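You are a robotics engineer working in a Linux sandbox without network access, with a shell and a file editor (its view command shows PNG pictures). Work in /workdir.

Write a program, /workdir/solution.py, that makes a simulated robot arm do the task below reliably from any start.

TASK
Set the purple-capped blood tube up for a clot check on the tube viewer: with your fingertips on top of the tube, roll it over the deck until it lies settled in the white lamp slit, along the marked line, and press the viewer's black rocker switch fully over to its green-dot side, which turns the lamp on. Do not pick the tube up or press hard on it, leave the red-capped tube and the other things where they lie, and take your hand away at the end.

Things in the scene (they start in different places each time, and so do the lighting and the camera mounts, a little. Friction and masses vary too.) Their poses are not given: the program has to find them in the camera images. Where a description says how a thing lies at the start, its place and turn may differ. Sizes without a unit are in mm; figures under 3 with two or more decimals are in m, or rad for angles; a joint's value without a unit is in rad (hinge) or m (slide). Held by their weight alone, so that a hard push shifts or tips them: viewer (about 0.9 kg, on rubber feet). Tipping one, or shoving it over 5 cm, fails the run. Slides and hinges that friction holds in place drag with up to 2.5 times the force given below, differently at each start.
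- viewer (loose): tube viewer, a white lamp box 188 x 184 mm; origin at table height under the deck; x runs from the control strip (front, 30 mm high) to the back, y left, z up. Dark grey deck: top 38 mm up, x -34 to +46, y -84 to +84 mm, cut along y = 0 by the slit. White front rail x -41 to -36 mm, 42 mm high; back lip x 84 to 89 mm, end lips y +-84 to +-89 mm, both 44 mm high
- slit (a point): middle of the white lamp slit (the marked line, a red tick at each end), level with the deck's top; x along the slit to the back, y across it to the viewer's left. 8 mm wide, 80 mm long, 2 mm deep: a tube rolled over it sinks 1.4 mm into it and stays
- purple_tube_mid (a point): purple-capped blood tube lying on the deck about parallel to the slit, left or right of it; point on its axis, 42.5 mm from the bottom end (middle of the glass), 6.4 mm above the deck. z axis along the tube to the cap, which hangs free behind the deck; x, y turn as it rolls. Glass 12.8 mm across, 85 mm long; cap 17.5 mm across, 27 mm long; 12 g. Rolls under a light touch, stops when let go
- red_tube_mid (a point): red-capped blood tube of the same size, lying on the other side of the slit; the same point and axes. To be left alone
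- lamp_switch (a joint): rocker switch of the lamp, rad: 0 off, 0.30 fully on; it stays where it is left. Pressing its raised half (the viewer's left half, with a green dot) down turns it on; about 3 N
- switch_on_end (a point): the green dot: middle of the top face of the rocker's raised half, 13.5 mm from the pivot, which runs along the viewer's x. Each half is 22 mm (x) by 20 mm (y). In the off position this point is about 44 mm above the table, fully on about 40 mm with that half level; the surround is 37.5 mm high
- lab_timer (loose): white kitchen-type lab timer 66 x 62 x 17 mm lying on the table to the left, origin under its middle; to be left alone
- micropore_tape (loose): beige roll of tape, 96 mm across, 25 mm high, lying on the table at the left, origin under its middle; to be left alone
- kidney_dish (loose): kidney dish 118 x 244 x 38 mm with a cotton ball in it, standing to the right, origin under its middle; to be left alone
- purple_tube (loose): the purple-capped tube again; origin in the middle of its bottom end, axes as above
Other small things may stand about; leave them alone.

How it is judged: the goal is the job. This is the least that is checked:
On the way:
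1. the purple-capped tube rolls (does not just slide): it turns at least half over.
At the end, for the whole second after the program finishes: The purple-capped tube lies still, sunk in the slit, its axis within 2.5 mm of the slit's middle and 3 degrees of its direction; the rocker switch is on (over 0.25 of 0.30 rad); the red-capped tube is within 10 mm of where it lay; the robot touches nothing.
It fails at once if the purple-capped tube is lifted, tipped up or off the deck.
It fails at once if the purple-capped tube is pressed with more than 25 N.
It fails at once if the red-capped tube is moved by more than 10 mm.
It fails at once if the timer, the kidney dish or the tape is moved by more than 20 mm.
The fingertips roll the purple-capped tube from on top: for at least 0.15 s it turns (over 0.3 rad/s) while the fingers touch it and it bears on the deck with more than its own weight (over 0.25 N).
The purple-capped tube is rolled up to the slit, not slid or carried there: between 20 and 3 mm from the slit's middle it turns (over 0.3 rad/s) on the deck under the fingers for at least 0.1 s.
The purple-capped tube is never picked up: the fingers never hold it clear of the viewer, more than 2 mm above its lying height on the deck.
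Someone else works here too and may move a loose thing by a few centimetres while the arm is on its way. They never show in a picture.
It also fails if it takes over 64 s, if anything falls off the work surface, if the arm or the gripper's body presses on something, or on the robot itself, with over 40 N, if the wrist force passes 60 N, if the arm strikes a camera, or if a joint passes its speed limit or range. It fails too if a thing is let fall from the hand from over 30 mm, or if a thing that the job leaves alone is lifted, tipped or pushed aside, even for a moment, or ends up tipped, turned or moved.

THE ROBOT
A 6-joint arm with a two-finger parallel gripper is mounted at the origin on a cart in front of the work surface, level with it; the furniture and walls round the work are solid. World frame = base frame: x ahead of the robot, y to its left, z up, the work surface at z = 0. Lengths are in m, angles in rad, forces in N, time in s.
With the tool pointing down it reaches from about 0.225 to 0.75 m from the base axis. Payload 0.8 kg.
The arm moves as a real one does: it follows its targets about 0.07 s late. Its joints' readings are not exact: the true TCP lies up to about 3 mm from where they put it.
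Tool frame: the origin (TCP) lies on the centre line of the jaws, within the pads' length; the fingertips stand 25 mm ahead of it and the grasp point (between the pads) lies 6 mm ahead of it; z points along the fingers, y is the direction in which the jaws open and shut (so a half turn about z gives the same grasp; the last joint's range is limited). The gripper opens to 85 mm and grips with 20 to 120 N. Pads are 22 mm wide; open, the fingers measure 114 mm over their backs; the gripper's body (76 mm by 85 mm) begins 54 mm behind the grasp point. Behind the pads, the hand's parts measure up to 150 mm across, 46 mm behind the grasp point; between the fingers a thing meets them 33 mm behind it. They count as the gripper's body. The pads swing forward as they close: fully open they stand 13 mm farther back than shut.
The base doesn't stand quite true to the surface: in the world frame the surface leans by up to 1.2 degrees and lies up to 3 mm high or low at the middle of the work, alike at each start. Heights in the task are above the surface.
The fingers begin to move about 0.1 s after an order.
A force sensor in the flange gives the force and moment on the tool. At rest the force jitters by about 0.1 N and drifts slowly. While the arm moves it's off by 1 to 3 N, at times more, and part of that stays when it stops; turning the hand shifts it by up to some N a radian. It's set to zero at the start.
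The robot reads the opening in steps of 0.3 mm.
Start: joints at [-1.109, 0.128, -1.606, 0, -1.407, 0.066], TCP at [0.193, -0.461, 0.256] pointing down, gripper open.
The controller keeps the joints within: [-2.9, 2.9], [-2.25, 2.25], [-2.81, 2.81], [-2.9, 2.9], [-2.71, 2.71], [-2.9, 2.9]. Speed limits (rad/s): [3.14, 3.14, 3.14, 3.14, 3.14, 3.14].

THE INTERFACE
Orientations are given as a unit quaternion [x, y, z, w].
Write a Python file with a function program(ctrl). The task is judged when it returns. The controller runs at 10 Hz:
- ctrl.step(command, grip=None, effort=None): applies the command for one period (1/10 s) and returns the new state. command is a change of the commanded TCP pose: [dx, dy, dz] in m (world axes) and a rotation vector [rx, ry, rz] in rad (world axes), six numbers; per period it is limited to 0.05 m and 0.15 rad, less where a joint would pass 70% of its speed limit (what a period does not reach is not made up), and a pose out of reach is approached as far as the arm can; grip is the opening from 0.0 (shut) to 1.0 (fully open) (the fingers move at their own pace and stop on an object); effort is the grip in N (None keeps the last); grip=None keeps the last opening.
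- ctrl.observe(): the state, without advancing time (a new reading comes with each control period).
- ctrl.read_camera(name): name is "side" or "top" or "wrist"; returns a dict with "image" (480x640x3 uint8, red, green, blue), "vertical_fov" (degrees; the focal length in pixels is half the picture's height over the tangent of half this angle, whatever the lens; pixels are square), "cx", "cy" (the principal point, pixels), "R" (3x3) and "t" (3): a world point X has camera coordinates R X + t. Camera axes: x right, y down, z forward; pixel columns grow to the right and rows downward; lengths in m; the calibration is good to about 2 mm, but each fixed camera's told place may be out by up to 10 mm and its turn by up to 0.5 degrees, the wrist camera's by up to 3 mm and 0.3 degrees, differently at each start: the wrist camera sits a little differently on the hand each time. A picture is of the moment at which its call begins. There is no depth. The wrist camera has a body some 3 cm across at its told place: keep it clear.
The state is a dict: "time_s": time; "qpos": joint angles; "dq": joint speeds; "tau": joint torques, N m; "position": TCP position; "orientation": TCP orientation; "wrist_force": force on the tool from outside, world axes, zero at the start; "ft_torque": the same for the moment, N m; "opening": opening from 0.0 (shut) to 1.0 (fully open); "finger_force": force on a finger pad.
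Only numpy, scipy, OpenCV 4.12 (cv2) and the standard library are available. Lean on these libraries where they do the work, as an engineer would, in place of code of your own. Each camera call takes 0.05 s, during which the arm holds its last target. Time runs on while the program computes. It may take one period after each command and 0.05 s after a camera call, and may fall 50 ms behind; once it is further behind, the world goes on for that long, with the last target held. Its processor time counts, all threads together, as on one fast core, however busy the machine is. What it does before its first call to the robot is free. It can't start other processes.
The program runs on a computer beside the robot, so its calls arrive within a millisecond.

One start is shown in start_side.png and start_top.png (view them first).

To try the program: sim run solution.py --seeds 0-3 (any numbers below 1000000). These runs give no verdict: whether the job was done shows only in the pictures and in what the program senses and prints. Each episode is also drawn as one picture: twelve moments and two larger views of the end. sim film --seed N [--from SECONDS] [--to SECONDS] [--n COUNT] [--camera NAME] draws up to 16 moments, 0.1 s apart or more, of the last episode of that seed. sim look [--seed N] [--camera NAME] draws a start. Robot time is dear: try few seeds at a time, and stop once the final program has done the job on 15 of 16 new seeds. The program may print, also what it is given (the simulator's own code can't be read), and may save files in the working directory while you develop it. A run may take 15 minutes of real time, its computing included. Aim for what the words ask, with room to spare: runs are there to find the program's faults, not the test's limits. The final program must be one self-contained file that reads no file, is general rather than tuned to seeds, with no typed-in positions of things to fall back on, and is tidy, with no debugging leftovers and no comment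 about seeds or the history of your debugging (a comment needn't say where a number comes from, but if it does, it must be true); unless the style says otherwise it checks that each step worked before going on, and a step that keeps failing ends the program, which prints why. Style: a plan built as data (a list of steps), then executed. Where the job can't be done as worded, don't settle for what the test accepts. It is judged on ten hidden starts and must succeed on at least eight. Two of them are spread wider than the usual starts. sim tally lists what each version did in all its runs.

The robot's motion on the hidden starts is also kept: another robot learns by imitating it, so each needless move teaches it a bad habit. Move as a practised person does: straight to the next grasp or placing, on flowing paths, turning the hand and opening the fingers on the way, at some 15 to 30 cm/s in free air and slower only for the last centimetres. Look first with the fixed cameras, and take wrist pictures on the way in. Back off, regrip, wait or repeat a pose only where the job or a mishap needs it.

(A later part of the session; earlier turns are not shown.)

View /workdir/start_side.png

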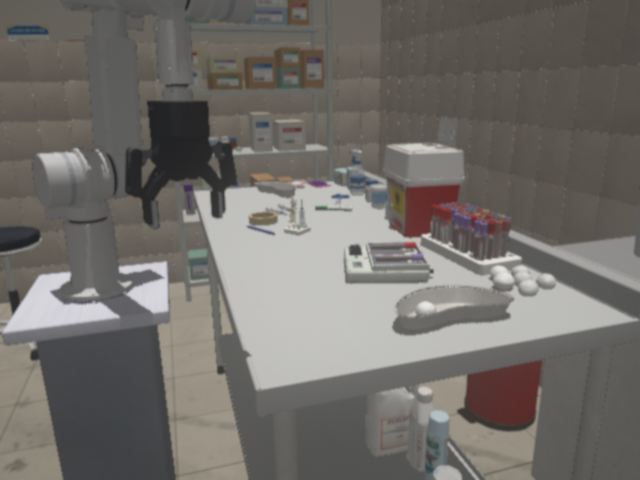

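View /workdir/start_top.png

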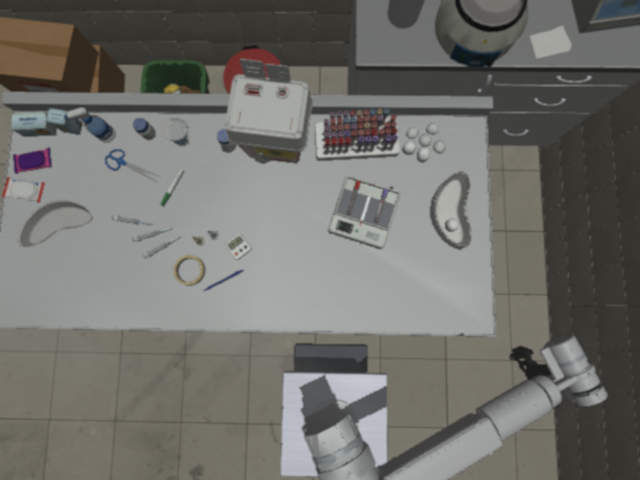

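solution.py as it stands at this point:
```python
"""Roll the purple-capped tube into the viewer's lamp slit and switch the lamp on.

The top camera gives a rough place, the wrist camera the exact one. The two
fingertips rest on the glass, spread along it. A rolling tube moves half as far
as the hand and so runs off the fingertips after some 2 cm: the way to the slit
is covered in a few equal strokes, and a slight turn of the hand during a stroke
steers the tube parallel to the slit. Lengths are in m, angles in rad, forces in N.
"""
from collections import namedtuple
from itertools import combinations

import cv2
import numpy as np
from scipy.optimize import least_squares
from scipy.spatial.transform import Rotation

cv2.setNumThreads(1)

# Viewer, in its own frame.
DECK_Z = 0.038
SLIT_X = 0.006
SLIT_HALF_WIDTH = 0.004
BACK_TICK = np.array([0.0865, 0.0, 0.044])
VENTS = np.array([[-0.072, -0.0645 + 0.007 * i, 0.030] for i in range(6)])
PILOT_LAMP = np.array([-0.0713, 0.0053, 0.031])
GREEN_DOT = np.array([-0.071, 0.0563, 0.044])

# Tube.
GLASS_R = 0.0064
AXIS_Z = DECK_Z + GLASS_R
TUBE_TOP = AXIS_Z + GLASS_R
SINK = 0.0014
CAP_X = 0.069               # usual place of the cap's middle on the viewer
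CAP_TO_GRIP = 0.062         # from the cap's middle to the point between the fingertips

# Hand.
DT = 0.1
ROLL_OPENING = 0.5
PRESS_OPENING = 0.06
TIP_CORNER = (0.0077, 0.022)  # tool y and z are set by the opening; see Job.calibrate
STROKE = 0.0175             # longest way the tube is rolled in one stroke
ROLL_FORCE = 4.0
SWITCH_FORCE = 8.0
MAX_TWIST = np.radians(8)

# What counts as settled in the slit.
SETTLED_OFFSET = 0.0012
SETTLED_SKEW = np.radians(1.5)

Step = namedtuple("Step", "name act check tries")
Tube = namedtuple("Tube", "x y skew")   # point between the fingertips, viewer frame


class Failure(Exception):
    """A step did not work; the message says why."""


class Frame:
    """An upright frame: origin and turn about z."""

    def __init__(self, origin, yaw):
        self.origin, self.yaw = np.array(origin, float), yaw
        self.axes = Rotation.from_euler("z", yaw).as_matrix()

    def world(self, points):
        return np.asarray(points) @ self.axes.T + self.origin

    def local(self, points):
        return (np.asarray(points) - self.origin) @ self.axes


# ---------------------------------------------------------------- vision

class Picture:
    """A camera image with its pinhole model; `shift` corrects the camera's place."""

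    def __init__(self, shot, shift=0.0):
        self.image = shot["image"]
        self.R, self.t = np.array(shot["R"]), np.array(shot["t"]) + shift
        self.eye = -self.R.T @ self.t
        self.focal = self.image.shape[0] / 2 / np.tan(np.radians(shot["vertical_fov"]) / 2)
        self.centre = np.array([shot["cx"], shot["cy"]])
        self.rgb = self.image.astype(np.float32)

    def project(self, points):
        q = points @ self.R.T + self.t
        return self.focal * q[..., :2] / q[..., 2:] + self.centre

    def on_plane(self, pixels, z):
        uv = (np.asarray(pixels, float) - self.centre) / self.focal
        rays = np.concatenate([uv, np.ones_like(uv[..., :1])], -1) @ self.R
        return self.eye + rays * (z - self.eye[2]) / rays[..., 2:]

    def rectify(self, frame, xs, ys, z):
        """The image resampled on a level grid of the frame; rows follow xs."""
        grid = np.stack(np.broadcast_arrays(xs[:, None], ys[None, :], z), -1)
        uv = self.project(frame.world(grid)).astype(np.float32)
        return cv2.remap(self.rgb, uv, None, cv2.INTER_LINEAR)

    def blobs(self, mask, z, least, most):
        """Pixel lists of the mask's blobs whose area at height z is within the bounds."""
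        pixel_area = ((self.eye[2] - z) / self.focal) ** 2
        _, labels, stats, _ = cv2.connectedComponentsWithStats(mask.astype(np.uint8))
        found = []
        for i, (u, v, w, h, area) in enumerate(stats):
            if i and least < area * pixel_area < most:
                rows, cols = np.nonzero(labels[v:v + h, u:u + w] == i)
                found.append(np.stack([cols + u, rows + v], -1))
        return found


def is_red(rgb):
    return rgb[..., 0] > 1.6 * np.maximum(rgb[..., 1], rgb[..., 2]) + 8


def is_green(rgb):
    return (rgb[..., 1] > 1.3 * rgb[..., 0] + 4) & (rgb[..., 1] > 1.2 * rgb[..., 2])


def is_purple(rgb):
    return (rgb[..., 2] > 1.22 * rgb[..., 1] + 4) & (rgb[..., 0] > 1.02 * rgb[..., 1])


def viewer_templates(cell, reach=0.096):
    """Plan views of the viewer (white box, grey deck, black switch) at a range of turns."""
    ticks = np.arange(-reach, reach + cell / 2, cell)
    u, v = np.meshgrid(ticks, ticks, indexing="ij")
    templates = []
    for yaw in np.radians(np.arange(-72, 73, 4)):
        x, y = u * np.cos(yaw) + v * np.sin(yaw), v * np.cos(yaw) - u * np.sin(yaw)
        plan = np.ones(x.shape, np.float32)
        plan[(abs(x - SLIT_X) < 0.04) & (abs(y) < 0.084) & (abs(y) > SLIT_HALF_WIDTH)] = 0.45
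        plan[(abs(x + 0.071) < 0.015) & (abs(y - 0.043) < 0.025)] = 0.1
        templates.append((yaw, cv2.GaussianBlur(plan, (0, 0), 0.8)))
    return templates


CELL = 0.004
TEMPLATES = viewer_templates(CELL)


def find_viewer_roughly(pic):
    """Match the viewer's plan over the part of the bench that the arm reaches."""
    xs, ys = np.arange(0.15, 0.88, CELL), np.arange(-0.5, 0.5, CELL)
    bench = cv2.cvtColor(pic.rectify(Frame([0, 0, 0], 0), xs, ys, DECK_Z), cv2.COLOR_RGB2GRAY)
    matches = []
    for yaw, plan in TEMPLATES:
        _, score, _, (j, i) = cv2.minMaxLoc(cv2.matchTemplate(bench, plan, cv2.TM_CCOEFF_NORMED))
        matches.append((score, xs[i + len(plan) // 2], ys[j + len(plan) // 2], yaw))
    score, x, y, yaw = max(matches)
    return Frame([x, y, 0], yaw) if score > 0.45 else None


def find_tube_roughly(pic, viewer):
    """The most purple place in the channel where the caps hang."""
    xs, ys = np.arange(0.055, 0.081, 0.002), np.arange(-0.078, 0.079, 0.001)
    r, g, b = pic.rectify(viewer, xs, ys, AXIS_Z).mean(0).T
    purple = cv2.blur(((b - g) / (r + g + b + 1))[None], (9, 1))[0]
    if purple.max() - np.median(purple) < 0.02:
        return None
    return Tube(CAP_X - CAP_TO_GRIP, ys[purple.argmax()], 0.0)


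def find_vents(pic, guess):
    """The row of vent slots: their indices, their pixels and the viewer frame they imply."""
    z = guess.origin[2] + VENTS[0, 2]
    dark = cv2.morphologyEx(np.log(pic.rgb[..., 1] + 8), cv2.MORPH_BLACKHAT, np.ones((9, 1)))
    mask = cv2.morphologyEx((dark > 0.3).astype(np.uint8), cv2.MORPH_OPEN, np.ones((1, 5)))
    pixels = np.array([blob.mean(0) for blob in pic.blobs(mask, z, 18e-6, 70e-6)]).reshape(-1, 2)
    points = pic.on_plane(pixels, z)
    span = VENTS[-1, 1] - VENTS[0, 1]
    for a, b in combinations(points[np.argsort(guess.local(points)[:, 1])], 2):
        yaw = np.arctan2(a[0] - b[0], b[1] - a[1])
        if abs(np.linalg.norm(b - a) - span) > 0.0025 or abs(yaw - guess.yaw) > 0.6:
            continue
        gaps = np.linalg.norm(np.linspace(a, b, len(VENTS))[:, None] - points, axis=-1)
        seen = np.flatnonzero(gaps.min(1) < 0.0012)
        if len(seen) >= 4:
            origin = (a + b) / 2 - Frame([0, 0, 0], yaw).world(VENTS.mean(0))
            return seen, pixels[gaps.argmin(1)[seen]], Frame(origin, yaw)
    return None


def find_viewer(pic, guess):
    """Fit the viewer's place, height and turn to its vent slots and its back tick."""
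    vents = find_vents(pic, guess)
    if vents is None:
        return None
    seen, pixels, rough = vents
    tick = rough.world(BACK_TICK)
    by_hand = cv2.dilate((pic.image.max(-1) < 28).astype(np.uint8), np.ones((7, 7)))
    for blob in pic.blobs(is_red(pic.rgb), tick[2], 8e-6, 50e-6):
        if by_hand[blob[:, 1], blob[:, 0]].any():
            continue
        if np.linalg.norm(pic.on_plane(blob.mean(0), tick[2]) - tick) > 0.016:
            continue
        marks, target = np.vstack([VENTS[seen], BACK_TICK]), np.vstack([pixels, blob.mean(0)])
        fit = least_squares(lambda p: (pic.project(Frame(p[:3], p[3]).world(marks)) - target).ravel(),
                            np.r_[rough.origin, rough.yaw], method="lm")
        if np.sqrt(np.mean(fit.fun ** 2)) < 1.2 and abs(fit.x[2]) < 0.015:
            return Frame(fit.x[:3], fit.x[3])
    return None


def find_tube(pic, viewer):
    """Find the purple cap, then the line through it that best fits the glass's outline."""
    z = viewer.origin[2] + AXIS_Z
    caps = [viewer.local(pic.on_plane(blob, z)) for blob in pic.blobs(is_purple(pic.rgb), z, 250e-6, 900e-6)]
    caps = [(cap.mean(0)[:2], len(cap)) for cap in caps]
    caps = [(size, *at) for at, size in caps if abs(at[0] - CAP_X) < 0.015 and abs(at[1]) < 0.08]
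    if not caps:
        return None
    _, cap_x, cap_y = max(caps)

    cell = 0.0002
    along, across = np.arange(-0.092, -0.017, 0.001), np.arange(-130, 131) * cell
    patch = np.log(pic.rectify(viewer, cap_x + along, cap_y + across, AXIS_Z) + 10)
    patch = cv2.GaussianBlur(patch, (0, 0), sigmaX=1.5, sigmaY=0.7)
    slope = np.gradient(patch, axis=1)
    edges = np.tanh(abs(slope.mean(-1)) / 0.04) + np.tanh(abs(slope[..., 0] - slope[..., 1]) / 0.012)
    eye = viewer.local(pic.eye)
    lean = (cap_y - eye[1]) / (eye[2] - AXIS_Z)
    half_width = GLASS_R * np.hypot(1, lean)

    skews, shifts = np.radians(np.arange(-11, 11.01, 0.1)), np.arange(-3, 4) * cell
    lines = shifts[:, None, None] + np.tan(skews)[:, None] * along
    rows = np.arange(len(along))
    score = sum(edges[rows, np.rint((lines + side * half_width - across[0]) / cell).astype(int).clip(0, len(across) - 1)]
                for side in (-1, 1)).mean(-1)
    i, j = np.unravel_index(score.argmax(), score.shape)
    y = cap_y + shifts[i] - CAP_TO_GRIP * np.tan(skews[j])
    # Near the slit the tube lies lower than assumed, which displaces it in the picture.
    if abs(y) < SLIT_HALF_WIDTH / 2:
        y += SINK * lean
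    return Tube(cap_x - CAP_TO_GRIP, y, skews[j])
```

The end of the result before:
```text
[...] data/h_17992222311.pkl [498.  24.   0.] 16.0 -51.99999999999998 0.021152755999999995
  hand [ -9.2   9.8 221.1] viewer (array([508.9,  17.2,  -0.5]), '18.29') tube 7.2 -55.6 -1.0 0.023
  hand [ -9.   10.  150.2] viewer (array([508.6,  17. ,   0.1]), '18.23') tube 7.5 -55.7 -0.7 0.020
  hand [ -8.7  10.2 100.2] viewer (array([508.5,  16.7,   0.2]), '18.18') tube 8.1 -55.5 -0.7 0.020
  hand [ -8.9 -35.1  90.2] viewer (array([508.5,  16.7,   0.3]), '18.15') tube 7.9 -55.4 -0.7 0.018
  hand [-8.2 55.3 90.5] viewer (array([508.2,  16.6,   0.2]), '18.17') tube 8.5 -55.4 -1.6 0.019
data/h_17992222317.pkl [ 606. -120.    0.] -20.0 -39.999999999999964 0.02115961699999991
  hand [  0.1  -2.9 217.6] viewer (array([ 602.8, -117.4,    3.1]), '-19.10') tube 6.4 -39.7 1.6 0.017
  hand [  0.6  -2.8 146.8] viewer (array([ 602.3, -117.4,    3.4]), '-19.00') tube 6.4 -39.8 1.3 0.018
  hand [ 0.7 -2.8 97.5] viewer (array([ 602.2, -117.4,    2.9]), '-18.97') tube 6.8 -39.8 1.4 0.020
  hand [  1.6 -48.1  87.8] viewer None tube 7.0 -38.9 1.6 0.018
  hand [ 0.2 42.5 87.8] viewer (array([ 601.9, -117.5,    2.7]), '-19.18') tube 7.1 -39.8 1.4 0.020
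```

```bash
cd /workdir; python3 - <<'E'
s=open('solution.py').read()
s=s.replace("TIP_CORNER = (0.0077, 0.022)  # tool y and z are set by the opening; see Job.calibrate\n","TIP_HALF_WIDTH = 0.0077     # of the fingertip's end as the wrist camera sees it\n")
s+='''

def camera_shift(shots, state):
    """Correct the wrist camera's told place so that the fingertips appear where they are.

    The hand stands still in the pictures while the background moves, so only the
    hand stays black in their pixelwise maximum. Only the error across the tube matters.
    """
    pic = Picture(shots[-1])
    brightest = cv2.blur(np.max([shot["image"][..., 1] for shot in shots], 0), (2, 2))
    tool = Rotation.from_quat(state["orientation"])
    hand_eye = tool.inv().apply(pic.eye - state["position"])
    errors = []
    for side in (-1, 1):
        corner = np.array([TIP_HALF_WIDTH, side * 0.0425 * ROLL_OPENING, tip_length(ROLL_OPENING)])
        u, v = pic.project(state["position"] + tool.apply(corner))
        top, left = int(v) - 14, int(u) - 13
        window = brightest[top:top + 36, left:left + 27]
        rows = np.flatnonzero((window < np.percentile(window, 5) + 16).any(1))
        errors.append((top + rows[0] - 1 - v) * np.linalg.norm(corner - hand_eye) / pic.focal)
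    if abs(errors[0] - errors[1]) > 0.0015 or abs(np.mean(errors)) > 0.0045:
        return np.zeros(3)
    return np.array([0, np.mean(errors), 0])


def lamp_is_on(pic, viewer):
    u, v = np.rint(pic.project(viewer.world(PILOT_LAMP))).astype(int)
    print("lamp", pic.rgb[v - 2:v + 3, u - 2:u + 3].mean((0, 1)))
    return True


# ---------------------------------------------------------------- motion

def tip_length(opening):
    """How far the fingertips stand ahead of the TCP."""
    return 0.025 - 0.013 * opening ** 2


class Arm:
    """Moves the downward-pointing hand. A pose is [x, y, z, yaw]; at the viewer's own
    yaw the jaws open along the slit and the camera is on the viewer's right."""

    def __init__(self, ctrl):
        self.ctrl = ctrl
        self.state = ctrl.observe()
        self.attitude = Rotation.from_quat(self.state["orientation"])
        x_axis = self.attitude.apply([1, 0, 0])
        self.pose = np.r_[self.state["position"], np.arctan2(x_axis[0], -x_axis[1])]
        self.velocity = np.zeros(4)
        self.opening = self.state["opening"]
        self.unloaded = 0.0

    def step(self, pose):
        attitude = Rotation.from_euler("xz", [np.pi, pose[3] - np.pi / 2])
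        turn = (attitude * self.attitude.inv()).as_rotvec()
        self.state = self.ctrl.step(np.r_[pose[:3] - self.pose[:3], turn], self.opening)
        self.velocity = (pose - self.pose) / DT
        self.pose, self.attitude = np.array(pose), attitude

    def glide(self, goal, sink=0.0, arc=0.0, speed=0.32, accel=0.7, each=None):
        """Follow a cubic from the present pose and velocity to the goal, arriving with
        downward speed `sink`. `arc` raises the middle; `each` gets the periods left."""
        start, v0, v1 = self.pose, self.velocity, np.array([0, 0, -sink, 0])
        for n in range(2, 80):
            u = np.linspace(0, 1, n + 1)[:, None]
            path = start + (goal - start) * u * u * (3 - 2 * u) + n * DT * u * (1 - u) * (v0 * (1 - u) - v1 * u)
            path[:, 2:3] += arc * np.sin(np.pi * u) ** 2
            v = np.vstack([v0, np.diff(path, axis=0) / DT, v1]) * [1, 1, 1, 0.3]
            if (np.linalg.norm(v[1:-1], axis=1).max() <= speed
                    and np.linalg.norm(np.diff(v, axis=0), axis=1).max() <= accel * DT):
                break
        for i, pose in enumerate(path[1:], 1):
            self.step(pose)
            if each:
                each(n - i)

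    def load(self):
        """Force on the fingertips. The pads' reading has no drift; the wrist's backs it up."""
        return max(2 * self.state["finger_force"], self.state["wrist_force"][2] - self.unloaded - 4.0)

    def press(self, force, floor, rate):
        """Sink until the load reaches `force`; False if the TCP gets down to `floor` first."""
        self.unloaded = self.state["wrist_force"][2]
        while self.load() < force:
            if self.pose[2] < floor:
                return False
            self.step(self.pose - [0, 0, rate * DT, 0])
        return True

    def lift(self, height):
        for _ in range(2):
            self.step(self.pose + [0, 0, height / 2, 0])


# ---------------------------------------------------------------- the job

class Job:
    """The plan's actions and checks, and what is known about the scene."""

    def __init__(self, ctrl):
        self.ctrl, self.arm = ctrl, Arm(ctrl)
        self.viewer = self.tube = None
        self.shift = np.zeros(3)
        self.height_error = 0.0     # height felt by touch less height seen
        self.touched = False
        self.steering = 0.4         # share of the hand's turn that the tube follows
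        self.switch_travel = 0.0

    def pose_at(self, x, y, z, turn=0.0):
        """The pose that puts the fingertips at a point of the viewer's frame."""
        z += tip_length(self.arm.opening) + self.height_error
        return np.r_[self.viewer.world([x, y, z]), self.viewer.yaw + turn]

    def look(self):
        """Update the tube, and the viewer if its marks are in view; says whether they were."""
        pic = Picture(self.ctrl.read_camera("wrist"), self.shift)
        viewer = find_viewer(pic, self.viewer)
        if viewer and self.touched:
            self.height_error += self.viewer.origin[2] - viewer.origin[2]
        self.viewer = viewer or self.viewer
        tube = find_tube(pic, self.viewer)
        self.tube_seen = tube is not None
        self.tube = tube or self.tube
        print("look t=%.2f" % self.ctrl.observe()["time_s"], viewer and (np.round(viewer.origin * 1e3, 1), round(np.degrees(viewer.yaw), 2)), tube and "%.1f %.1f %.1f" % (tube.x * 1e3, tube.y * 1e3, np.degrees(tube.skew)))
        return viewer is not None and tube is not None

    def next_stroke(self):
        """Where the next stroke starts (y and turn of the hand), the tube's way, the hand's twist."""
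        strokes = np.ceil(max(abs(self.tube.y), 0.001) / STROKE)
        way = -self.tube.y / strokes
        twist = np.clip(-self.tube.skew / self.steering, -MAX_TWIST, MAX_TWIST)
        return self.tube.y - way / 2, self.tube.skew - twist * (1 - self.steering) / 2, way, twist

    def above_stroke(self, clearance):
        y, turn, _, _ = self.next_stroke()
        return self.pose_at(self.tube.x, y, TUBE_TOP + clearance, turn)

    def survey(self):
        pic = Picture(self.ctrl.read_camera("top"))
        self.viewer = find_viewer_roughly(pic)
        self.tube = self.viewer and find_tube_roughly(pic, self.viewer)

    def scene_known(self):
        return self.tube is not None

    def fly_in(self):
        shots = []

        def snap(periods_left):
            if periods_left in (12, 6):
                shots.append(self.ctrl.read_camera("wrist"))

        self.arm.opening = ROLL_OPENING
        self.arm.glide(self.above_stroke(0.085), sink=0.1, each=snap)

    def roll_stroke(self):
        arm = self.arm
        _, _, way, twist = self.next_stroke()
        before = self.tube
        expected = self.pose_at(0, 0, TUBE_TOP)[2]
        if not arm.press(1.0, expected - 0.009, 0.009):
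            raise Failure("the fingertips did not meet the tube")
        if not self.touched or abs(before.y) > SLIT_HALF_WIDTH:
            self.height_error += arm.state["position"][2] - expected
        self.touched = True
        move = np.r_[self.viewer.axes[:, 1] * 2 * way, twist]
        u = np.linspace(0, 1, 5 + int(abs(way) / 0.004) + 1)
        done = u * u * (3 - 2 * u)
        loads = []
        for share, so_far in zip(np.diff(done), done[1:]):
            rise = np.clip((arm.load() - ROLL_FORCE) * 6e-5, -0.0003, 0.001)
            if abs(before.y + way * so_far) < SLIT_HALF_WIDTH / 2:
                rise = max(rise, 0.0)
            arm.step(arm.pose + move * share + [0, 0, rise, 0])
            loads.append(arm.load())
        arm.lift(0.007)
        print("stroke way %.1f twist %.1f herr %.1f" % (way * 1e3, np.degrees(twist), self.height_error * 1e3), np.round(loads, 1))
        self.look()

    def tube_settled(self):
        return self.tube_seen and abs(self.tube.y) < SETTLED_OFFSET and abs(self.tube.skew) < SETTLED_SKEW


def program(ctrl):
    job = Job(ctrl)
    arm = job.arm
    job.survey()
    print(job.viewer.origin, job.tube)
    shots = []
    arm.opening = ROLL_OPENING
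    arm.glide(job.above_stroke(0.085), sink=0.1, each=lambda k: k in (14, 8) and shots.append(ctrl.read_camera("wrist")))
    job.shift = camera_shift(shots, arm.state)
    print("shift", job.shift)
    job.look()
    arm.glide(job.above_stroke(0.02), sink=0.06)
    job.look()
    arm.glide(job.above_stroke(0.003), sink=0.01)
    for i in range(6):
        job.roll_stroke()
        if job.tube_settled():
            break
        arm.glide(job.above_stroke(0.0015), sink=0.009, arc=0.001, accel=0.4)
    arm.opening = PRESS_OPENING
    arm.glide(job.pose_at(GREEN_DOT[0], GREEN_DOT[1] + 0.003, 0.049), sink=0.012, arc=0.012)
    arm.unloaded = arm.state["wrist_force"][2]
    for i in range(14):
        arm.step(arm.pose - [0, 0, 0.001, 0])
        print("sw %.1f %.1f %.1f" % ((arm.state["position"][2] - job.pose_at(0, 0, 0)[2]) * 1e3, arm.load(), arm.state["wrist_force"][2] - arm.unloaded))
        if arm.load() > SWITCH_FORCE:
            break
    arm.velocity[:] = 0
    arm.glide(arm.pose + [0, 0, 0.1, 0])
    lamp_is_on(Picture(ctrl.read_camera("wrist"), job.shift), job.viewer)
    job.look()
'''
s=s.replace('''    pic = Picture(shots[-1])
''','''    pic = Picture(shots[-1])
''').replace('''    tool = Rotation.from_quat(state["orientation"])
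    hand_eye''','''    tool = Rotation.from_quat(state["orientation"])
    hand_eye''')
s=s.replace('''each=lambda k: k in (14, 8) and shots.append(ctrl.read_camera("wrist")))
    job.shift = camera_shift(shots, arm.state)''','''each=lambda k: k in (14, 8, 0) and shots.append(ctrl.read_camera("wrist")))
    job.shift = camera_shift(shots, arm.state)''')
open('solution.py','w').write(s)
E
cat > dev.py <<'E'
import sys,pickle,time,numpy as np
sys.path.insert(0,'/workdir')
import solution
class P:
    def __init__(s,c): s.c=c;s.pics=[];s.steps=[]
    def observe(s): return s.c.observe()
    def step(s,*a,**k):
        r=s.c.step(*a,**k);s.steps.append((a,r));return r
    def read_camera(s,n):
        st=s.c.observe();r=s.c.read_camera(n);s.pics.append((st,r));return r
def program(ctrl):
    p=P(ctrl)
    try: solution.program(p)
    finally: pickle.dump((p.pics,p.steps),open('data/r_%d.pkl'%(time.time()*100),'wb'))
E
cat > mont.py <<'E'
import cv2,pickle,glob,sys,numpy as np
L=pickle.load(open(sorted(glob.glob('data/r_*'))[int(sys.argv[1])],'rb'))[0]
ims=[c['image'][...,::-1] for s,c in L[1:]][-12:]
while len(ims)%3: ims.append(ims[0]*0)
cv2.imwrite('m0.png',np.vstack([np.hstack(ims[i:i+3]) for i in range(0,len(ims),3)]))
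E
sim run dev.py --seeds 2; python3 mont.py -1
```

View /workdir/m0.png

```text
seed 2: ran (13.45 s)
  peaks (forces smoothed over 0.04 s; joint_speed as a share of its limit): {'wrist_N': 11.05, 'joint_speed': 0.29}
  printed:
    [ 0.602 -0.088  0.   ] Tube(x=0.007000000000000006, y=np.float64(-0.05599999999999998), skew=0.0)
    shift [0.        0.0010005 0.       ]
    look t=2.85 (array([ 5.954e+02, -8.960e+01,  3.000e-01]), np.float64(-16.19)) 4.8 -46.8 -3.1
    look t=3.40 None 5.7 -46.7 -3.0
    stroke way 15.6 twist 7.5 herr 3.0 [7.7 5.2 2.  1.5 1.4 1.6 0.9 1.5]
    look t=4.75 (array([594.8, -89.7,   1.2]), np.float64(-16.25)) 5.3 -30.7 -2.1
    stroke way 15.3 twist 5.3 herr 2.1 [7.4 7.  5.5 4.6 4.8 4.9 4.7 4.8]
    look t=6.90 (array([594.7, -89.8,   1.1]), np.float64(-16.31)) 3.7 -14.4 -0.9
    stroke way 14.4 twist 2.3 herr 1.9 [6.7 6.9 5.7 5.5 4.7 4.4 2.3 0. ]
    look t=8.85 (array([594.7, -89.7,   1. ]), np.float64(-16.27)) 2.3 0.8 -0.4
    sw 49.6 0.0 -0.2
    sw 49.0 0.0 -0.5
    sw 48.0 0.0 0.3
    sw 46.8 0.0 -0.6
    sw 45.5 0.0 -0.4
    sw 44.4 0.0 -0.4
    sw 43.4 0.0 -0.2
    sw 42.3 2.0 1.6
    sw 41.9 4.4 4.3
    sw 41.0 5.6 5.2
    sw 40.1 5.9 5.9
    sw 39.1 5.8 5.7
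    sw 38.2 5.3 5.4
    sw 37.3 7.9 7.6
    lamp [24.72 71.28 33.56]
    look t=12.15 None 3.0 -0.1 -0.0
seed 2 drawn, picture: /workdir/pics/film_6_2.png
1 run
```

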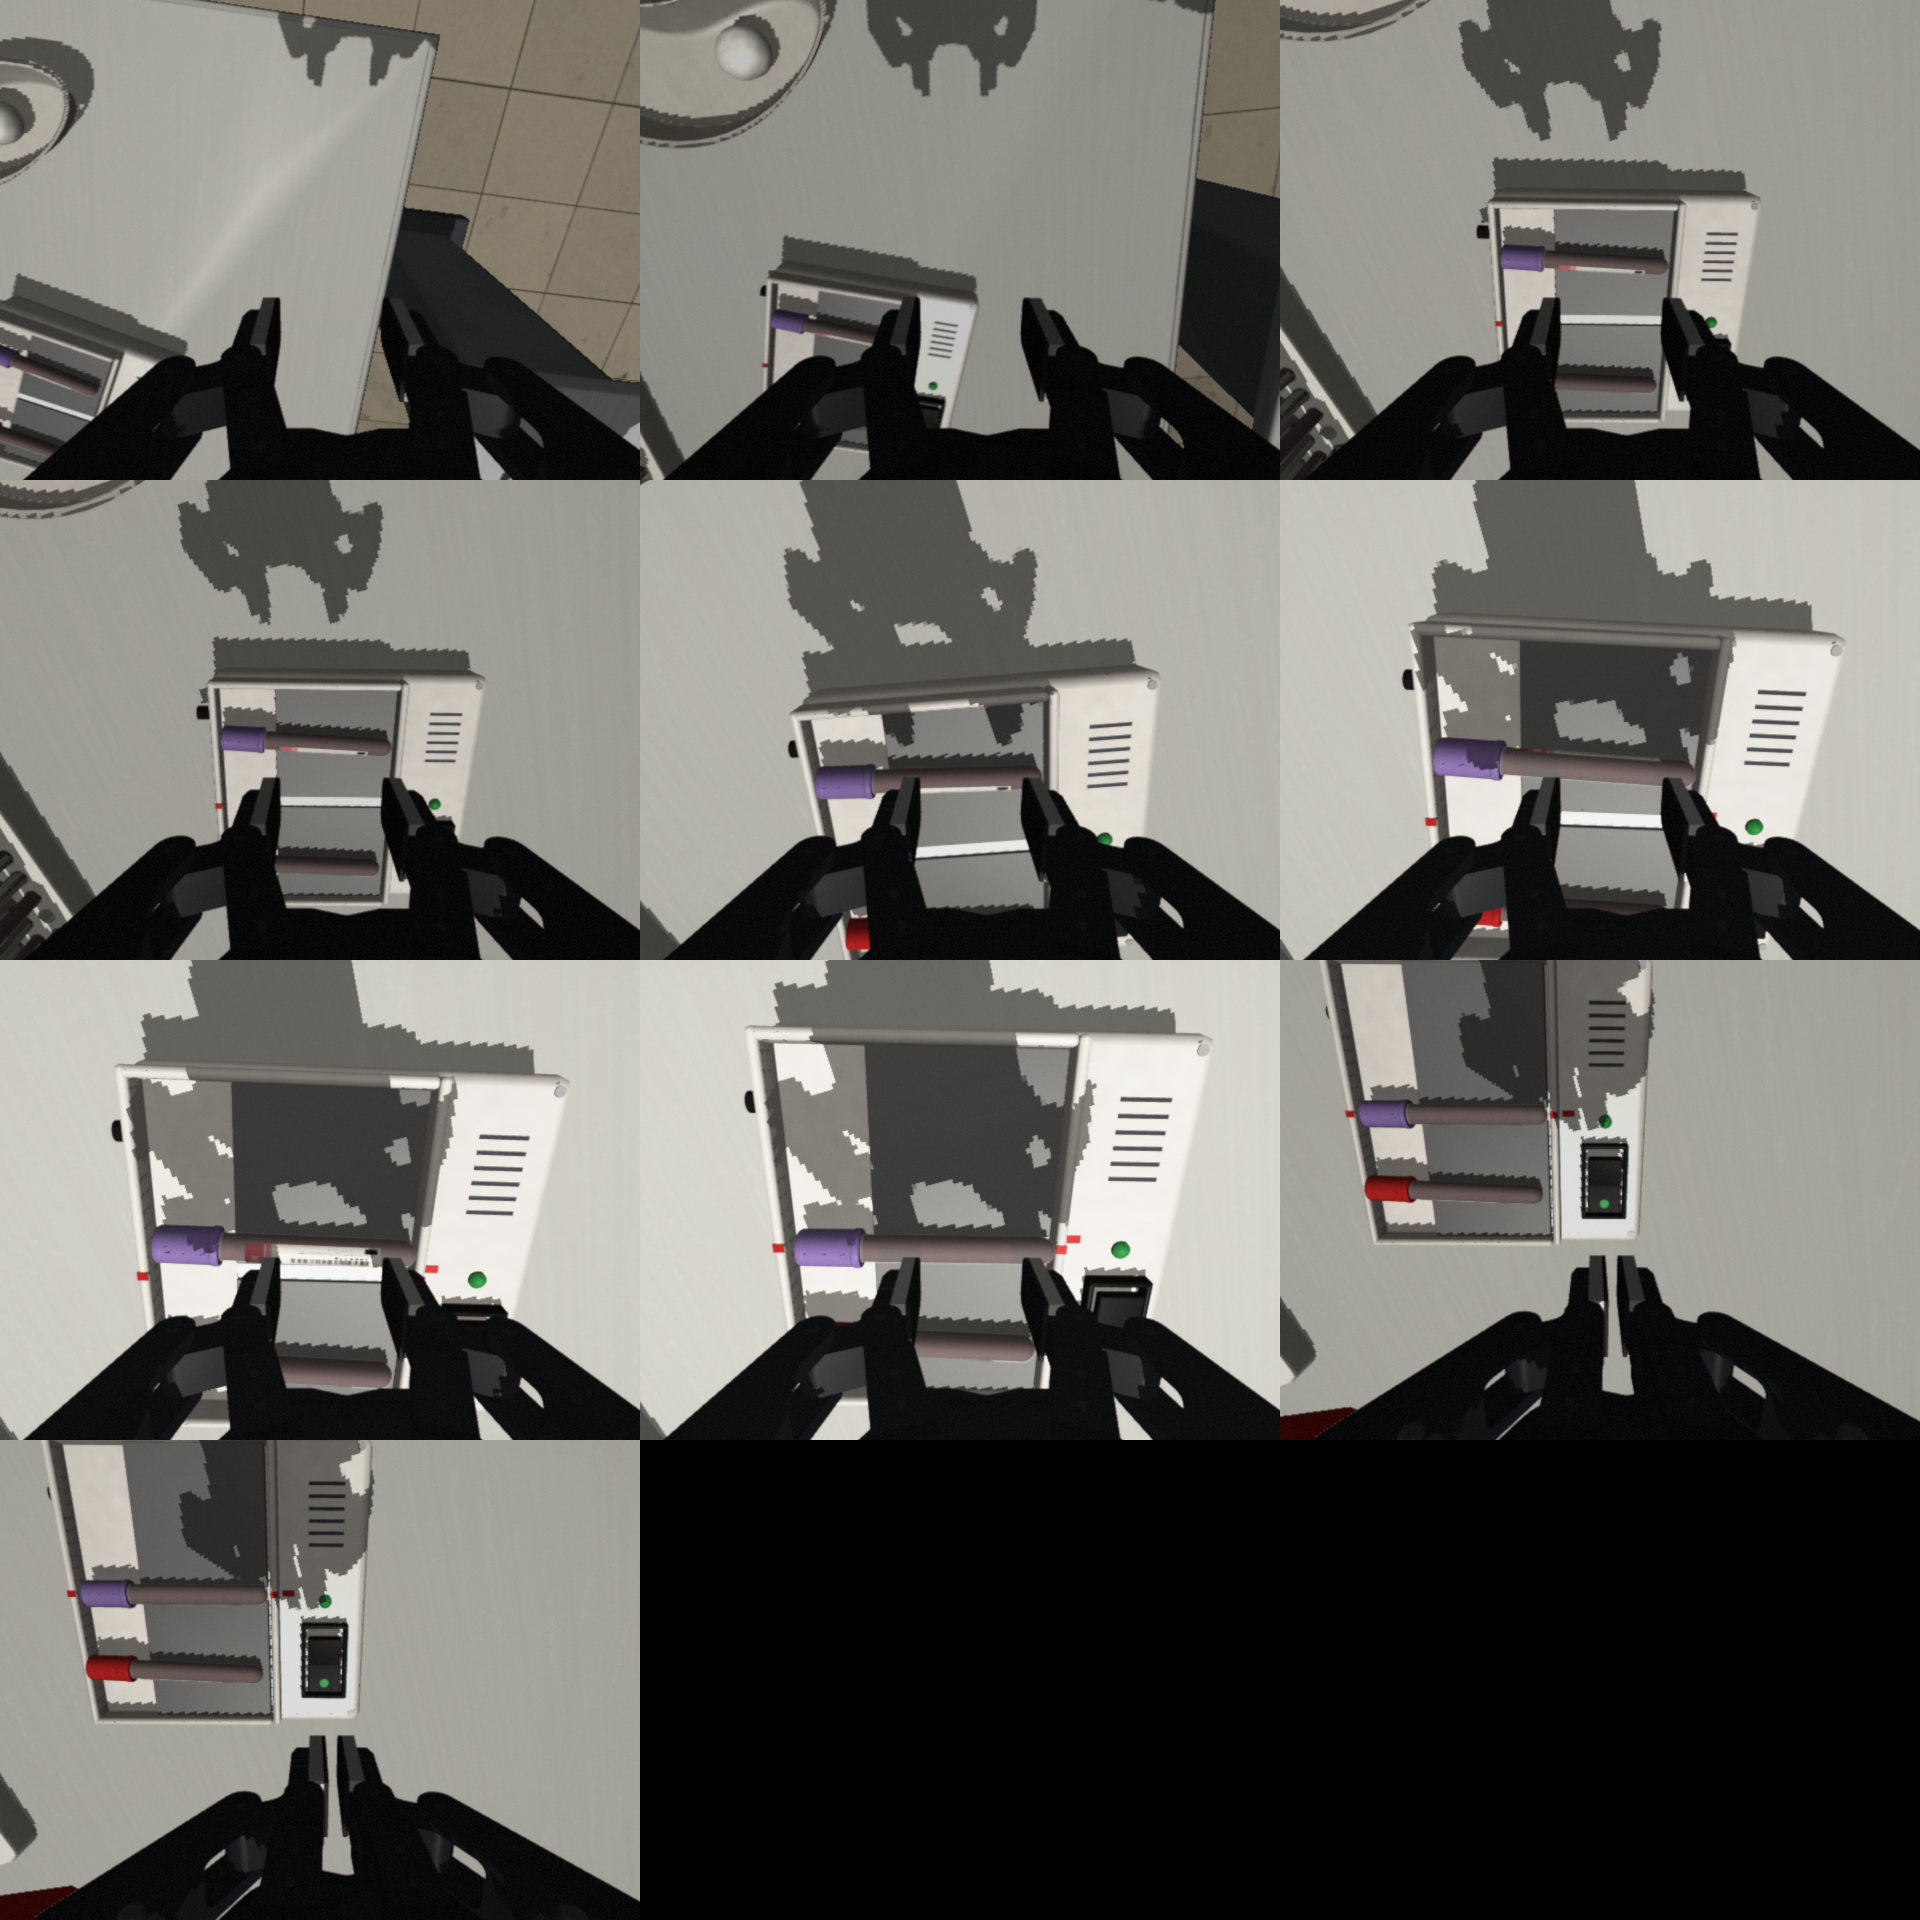

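```bash
cd /workdir; cat > t2.py <<'E'
import pickle,glob,numpy as np,solution
from solution import *
np.set_printoptions(precision=2,suppress=True,linewidth=200)
L,S=pickle.load(open(sorted(glob.glob('data/r_*'))[-1],'rb'))
for s,c in L[1:]:
    p=Picture(c);print(Rotation.from_quat(s['orientation']).inv().apply(p.eye-s['position'])*1e3)
b=np.max([c['image'][...,1] for s,c in L[1:4]],0);print(b[292:303,268:285]);print(b[292:303,378:395])
p=Picture(L[-1][1]);g=Frame([.5947,-.0897,.001],np.radians(-16.27));v=find_vents(p,g);print(v and v[:2])
for bl in p.blobs(is_red(p.rgb),.045,3e-6,80e-6):print(bl.mean(0),len(bl)*((p.eye[2]-.045)/p.focal)**2*1e6)
E
python3 t2.py
cat > dev0.py <<'E'
import sys
sys.path.insert(0,'/workdir')
import solution,dev
solution.MAX_TWIST=0
program=dev.program
E
sim run dev0.py --seeds 2
for s in 4 5 6 7 8 9 10 11 12 13 14 15; do sim look --seed $s --camera top; done | awk '{print $2}' > l.txt
python3 -c "
import cv2,numpy as np
ims=[cv2.resize(cv2.imread(f.strip())[150:320,250:440],None,fx=2.3,fy=2.3,interpolation=cv2.INTER_CUBIC) for f in open('l.txt')]
cv2.imwrite('m.png',np.vstack([np.hstack(ims[i:i+4]) for i in (0,4,8)]))"
```

View /workdir/m.png

```text
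[  75.13   -7.26 -118.07]
[  75.12   -7.26 -118.06]
[  75.14   -7.26 -118.07]
[  75.13   -7.27 -118.07]
[  75.12   -7.27 -118.07]
[  75.12   -7.27 -118.08]
[  75.14   -7.27 -118.06]
[  75.13   -7.26 -118.06]
[  75.12   -7.26 -118.05]
[  75.12   -7.27 -118.08]
[[198 200 200 200 201 198 184 164 166 166 164 164 163 164 162 163 162]
 [199 199 200 200 200 190 164 166 164 164 165 165 165 164 164 164 165]
 [198 198 199 199 198 194 164 165 165 165 166 165 164 164 164 164 163]
 [199 199 199 199 198 196 168 166 163 165 165 167 164 164 165 163 163]
 [193 191 194 194 193 191 175 160 160 158 159 159 165 164 166 163 165]
 [128 126 127 126 125 126 115  98  92  92  95 127 168 171 169 165 164]
 [ 61  62  60  60  62  59  54  35  29  33  37  97 160 182 184 180 178]
 [ 46  45  43  43  43  43  35  20  10   6  16  70 146 190 193 191 190]
 [ 44  43  43  42  44  44  31  12   9   7  14  62 139 189 196 194 193]
 [ 45  44  40  44  44  38  27  13   6   7  12  59 137 191 196 195 195]
 [ 42  44  44  43  43  39  24  10   8   6  12  46 129 190 194 196 197]]
[[150 151 159 157 151 141 141 142 144 144 144 144 144 139 146 172 179]
 [149 151 160 156 148 145 144 144 145 144 144 141 145 141 149 172 183]
 [149 153 160 154 148 142 144 143 142 144 144 145 143 144 152 172 181]
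 [151 156 158 153 143 143 145 144 142 143 143 144 142 143 154 172 181]
 [152 156 158 151 143 143 137 138 139 141 140 140 142 139 154 170 178]
 [154 159 156 151 140 127  96  95  94  95 100 103 111 116 128 145 149]
 [151 159 156 148 131  93  46  38  38  37  45  52  60  69  76  83  83]
 [156 158 153 143 121  57  19   9  12  10  17  30  41  43  46  47  44]
 [154 160 154 139 110  35   8   6   9   9  10  22  38  42  43  45  43]
 [159 158 149 132  93  22   8   8  10   9   8  19  33  44  42  43  45]
 [159 155 149 130  84  21  10   7   9   9   9  13  25  40  42  45  42]]
None
[ 70.65 153.41] 18.596795047549378
[288.12 153.16] 23.44813288604052
[273.73 154.47] 18.192516894341782
seed 2: ran (13.25 s)
  peaks (forces smoothed over 0.04 s; joint_speed as a share of its limit): {'wrist_N': 10.89, 'joint_speed': 0.29}
  printed:
    [ 0.602 -0.088  0.   ] Tube(x=0.007000000000000006, y=np.float64(-0.05599999999999998), skew=0.0)
    shift [0.        0.0010005 0.       ]
    look t=2.85 (array([ 5.954e+02, -8.960e+01,  3.000e-01]), np.float64(-16.19)) 4.8 -46.8 -3.1
    look t=3.40 None 5.5 -46.7 -3.4
    stroke way 15.6 twist 0.0 herr 3.0 [7.9 5.4 2.2 1.4 1.3 1.5 1.2 0.9]
    look t=4.75 None 4.8 -31.9 -3.3
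    stroke way 15.9 twist 0.0 herr 2.9 [7.4 6.8 5.4 4.4 4.7 5.1 4.5 4.1]
    look t=6.70 (array([594.8, -89.8,   1.2]), np.float64(-16.34)) 2.4 -15.8 -3.6
    stroke way 15.8 twist 0.0 herr 1.8 [6.6 6.5 5.  4.4 4.5 4.9 3.9 2.4]
    look t=8.65 (array([594.8, -89.7,   1.1]), np.float64(-16.32)) 1.7 0.9 -0.2
    sw 49.6 0.0 0.8
    sw 49.0 0.0 1.0
    sw 48.0 0.0 0.5
    sw 46.8 0.0 -0.0
    sw 45.5 0.0 0.7
    sw 44.4 0.0 -0.2
    sw 43.3 0.0 -0.1
    sw 42.4 1.6 1.3
    sw 41.9 4.3 4.3
    sw 41.0 5.5 5.5
    sw 40.0 5.8 5.8
    sw 39.1 5.9 5.8
    sw 38.1 5.5 5.7
    sw 37.3 7.8 7.8
    lamp [24.68 71.08 33.6 ]
    look t=11.95 (array([594.4, -89.9,   1.2]), np.float64(-16.38)) 2.4 -0.0 -0.4
seed 2 drawn, picture: /workdir/pics/film_7_2.png
1 run
```

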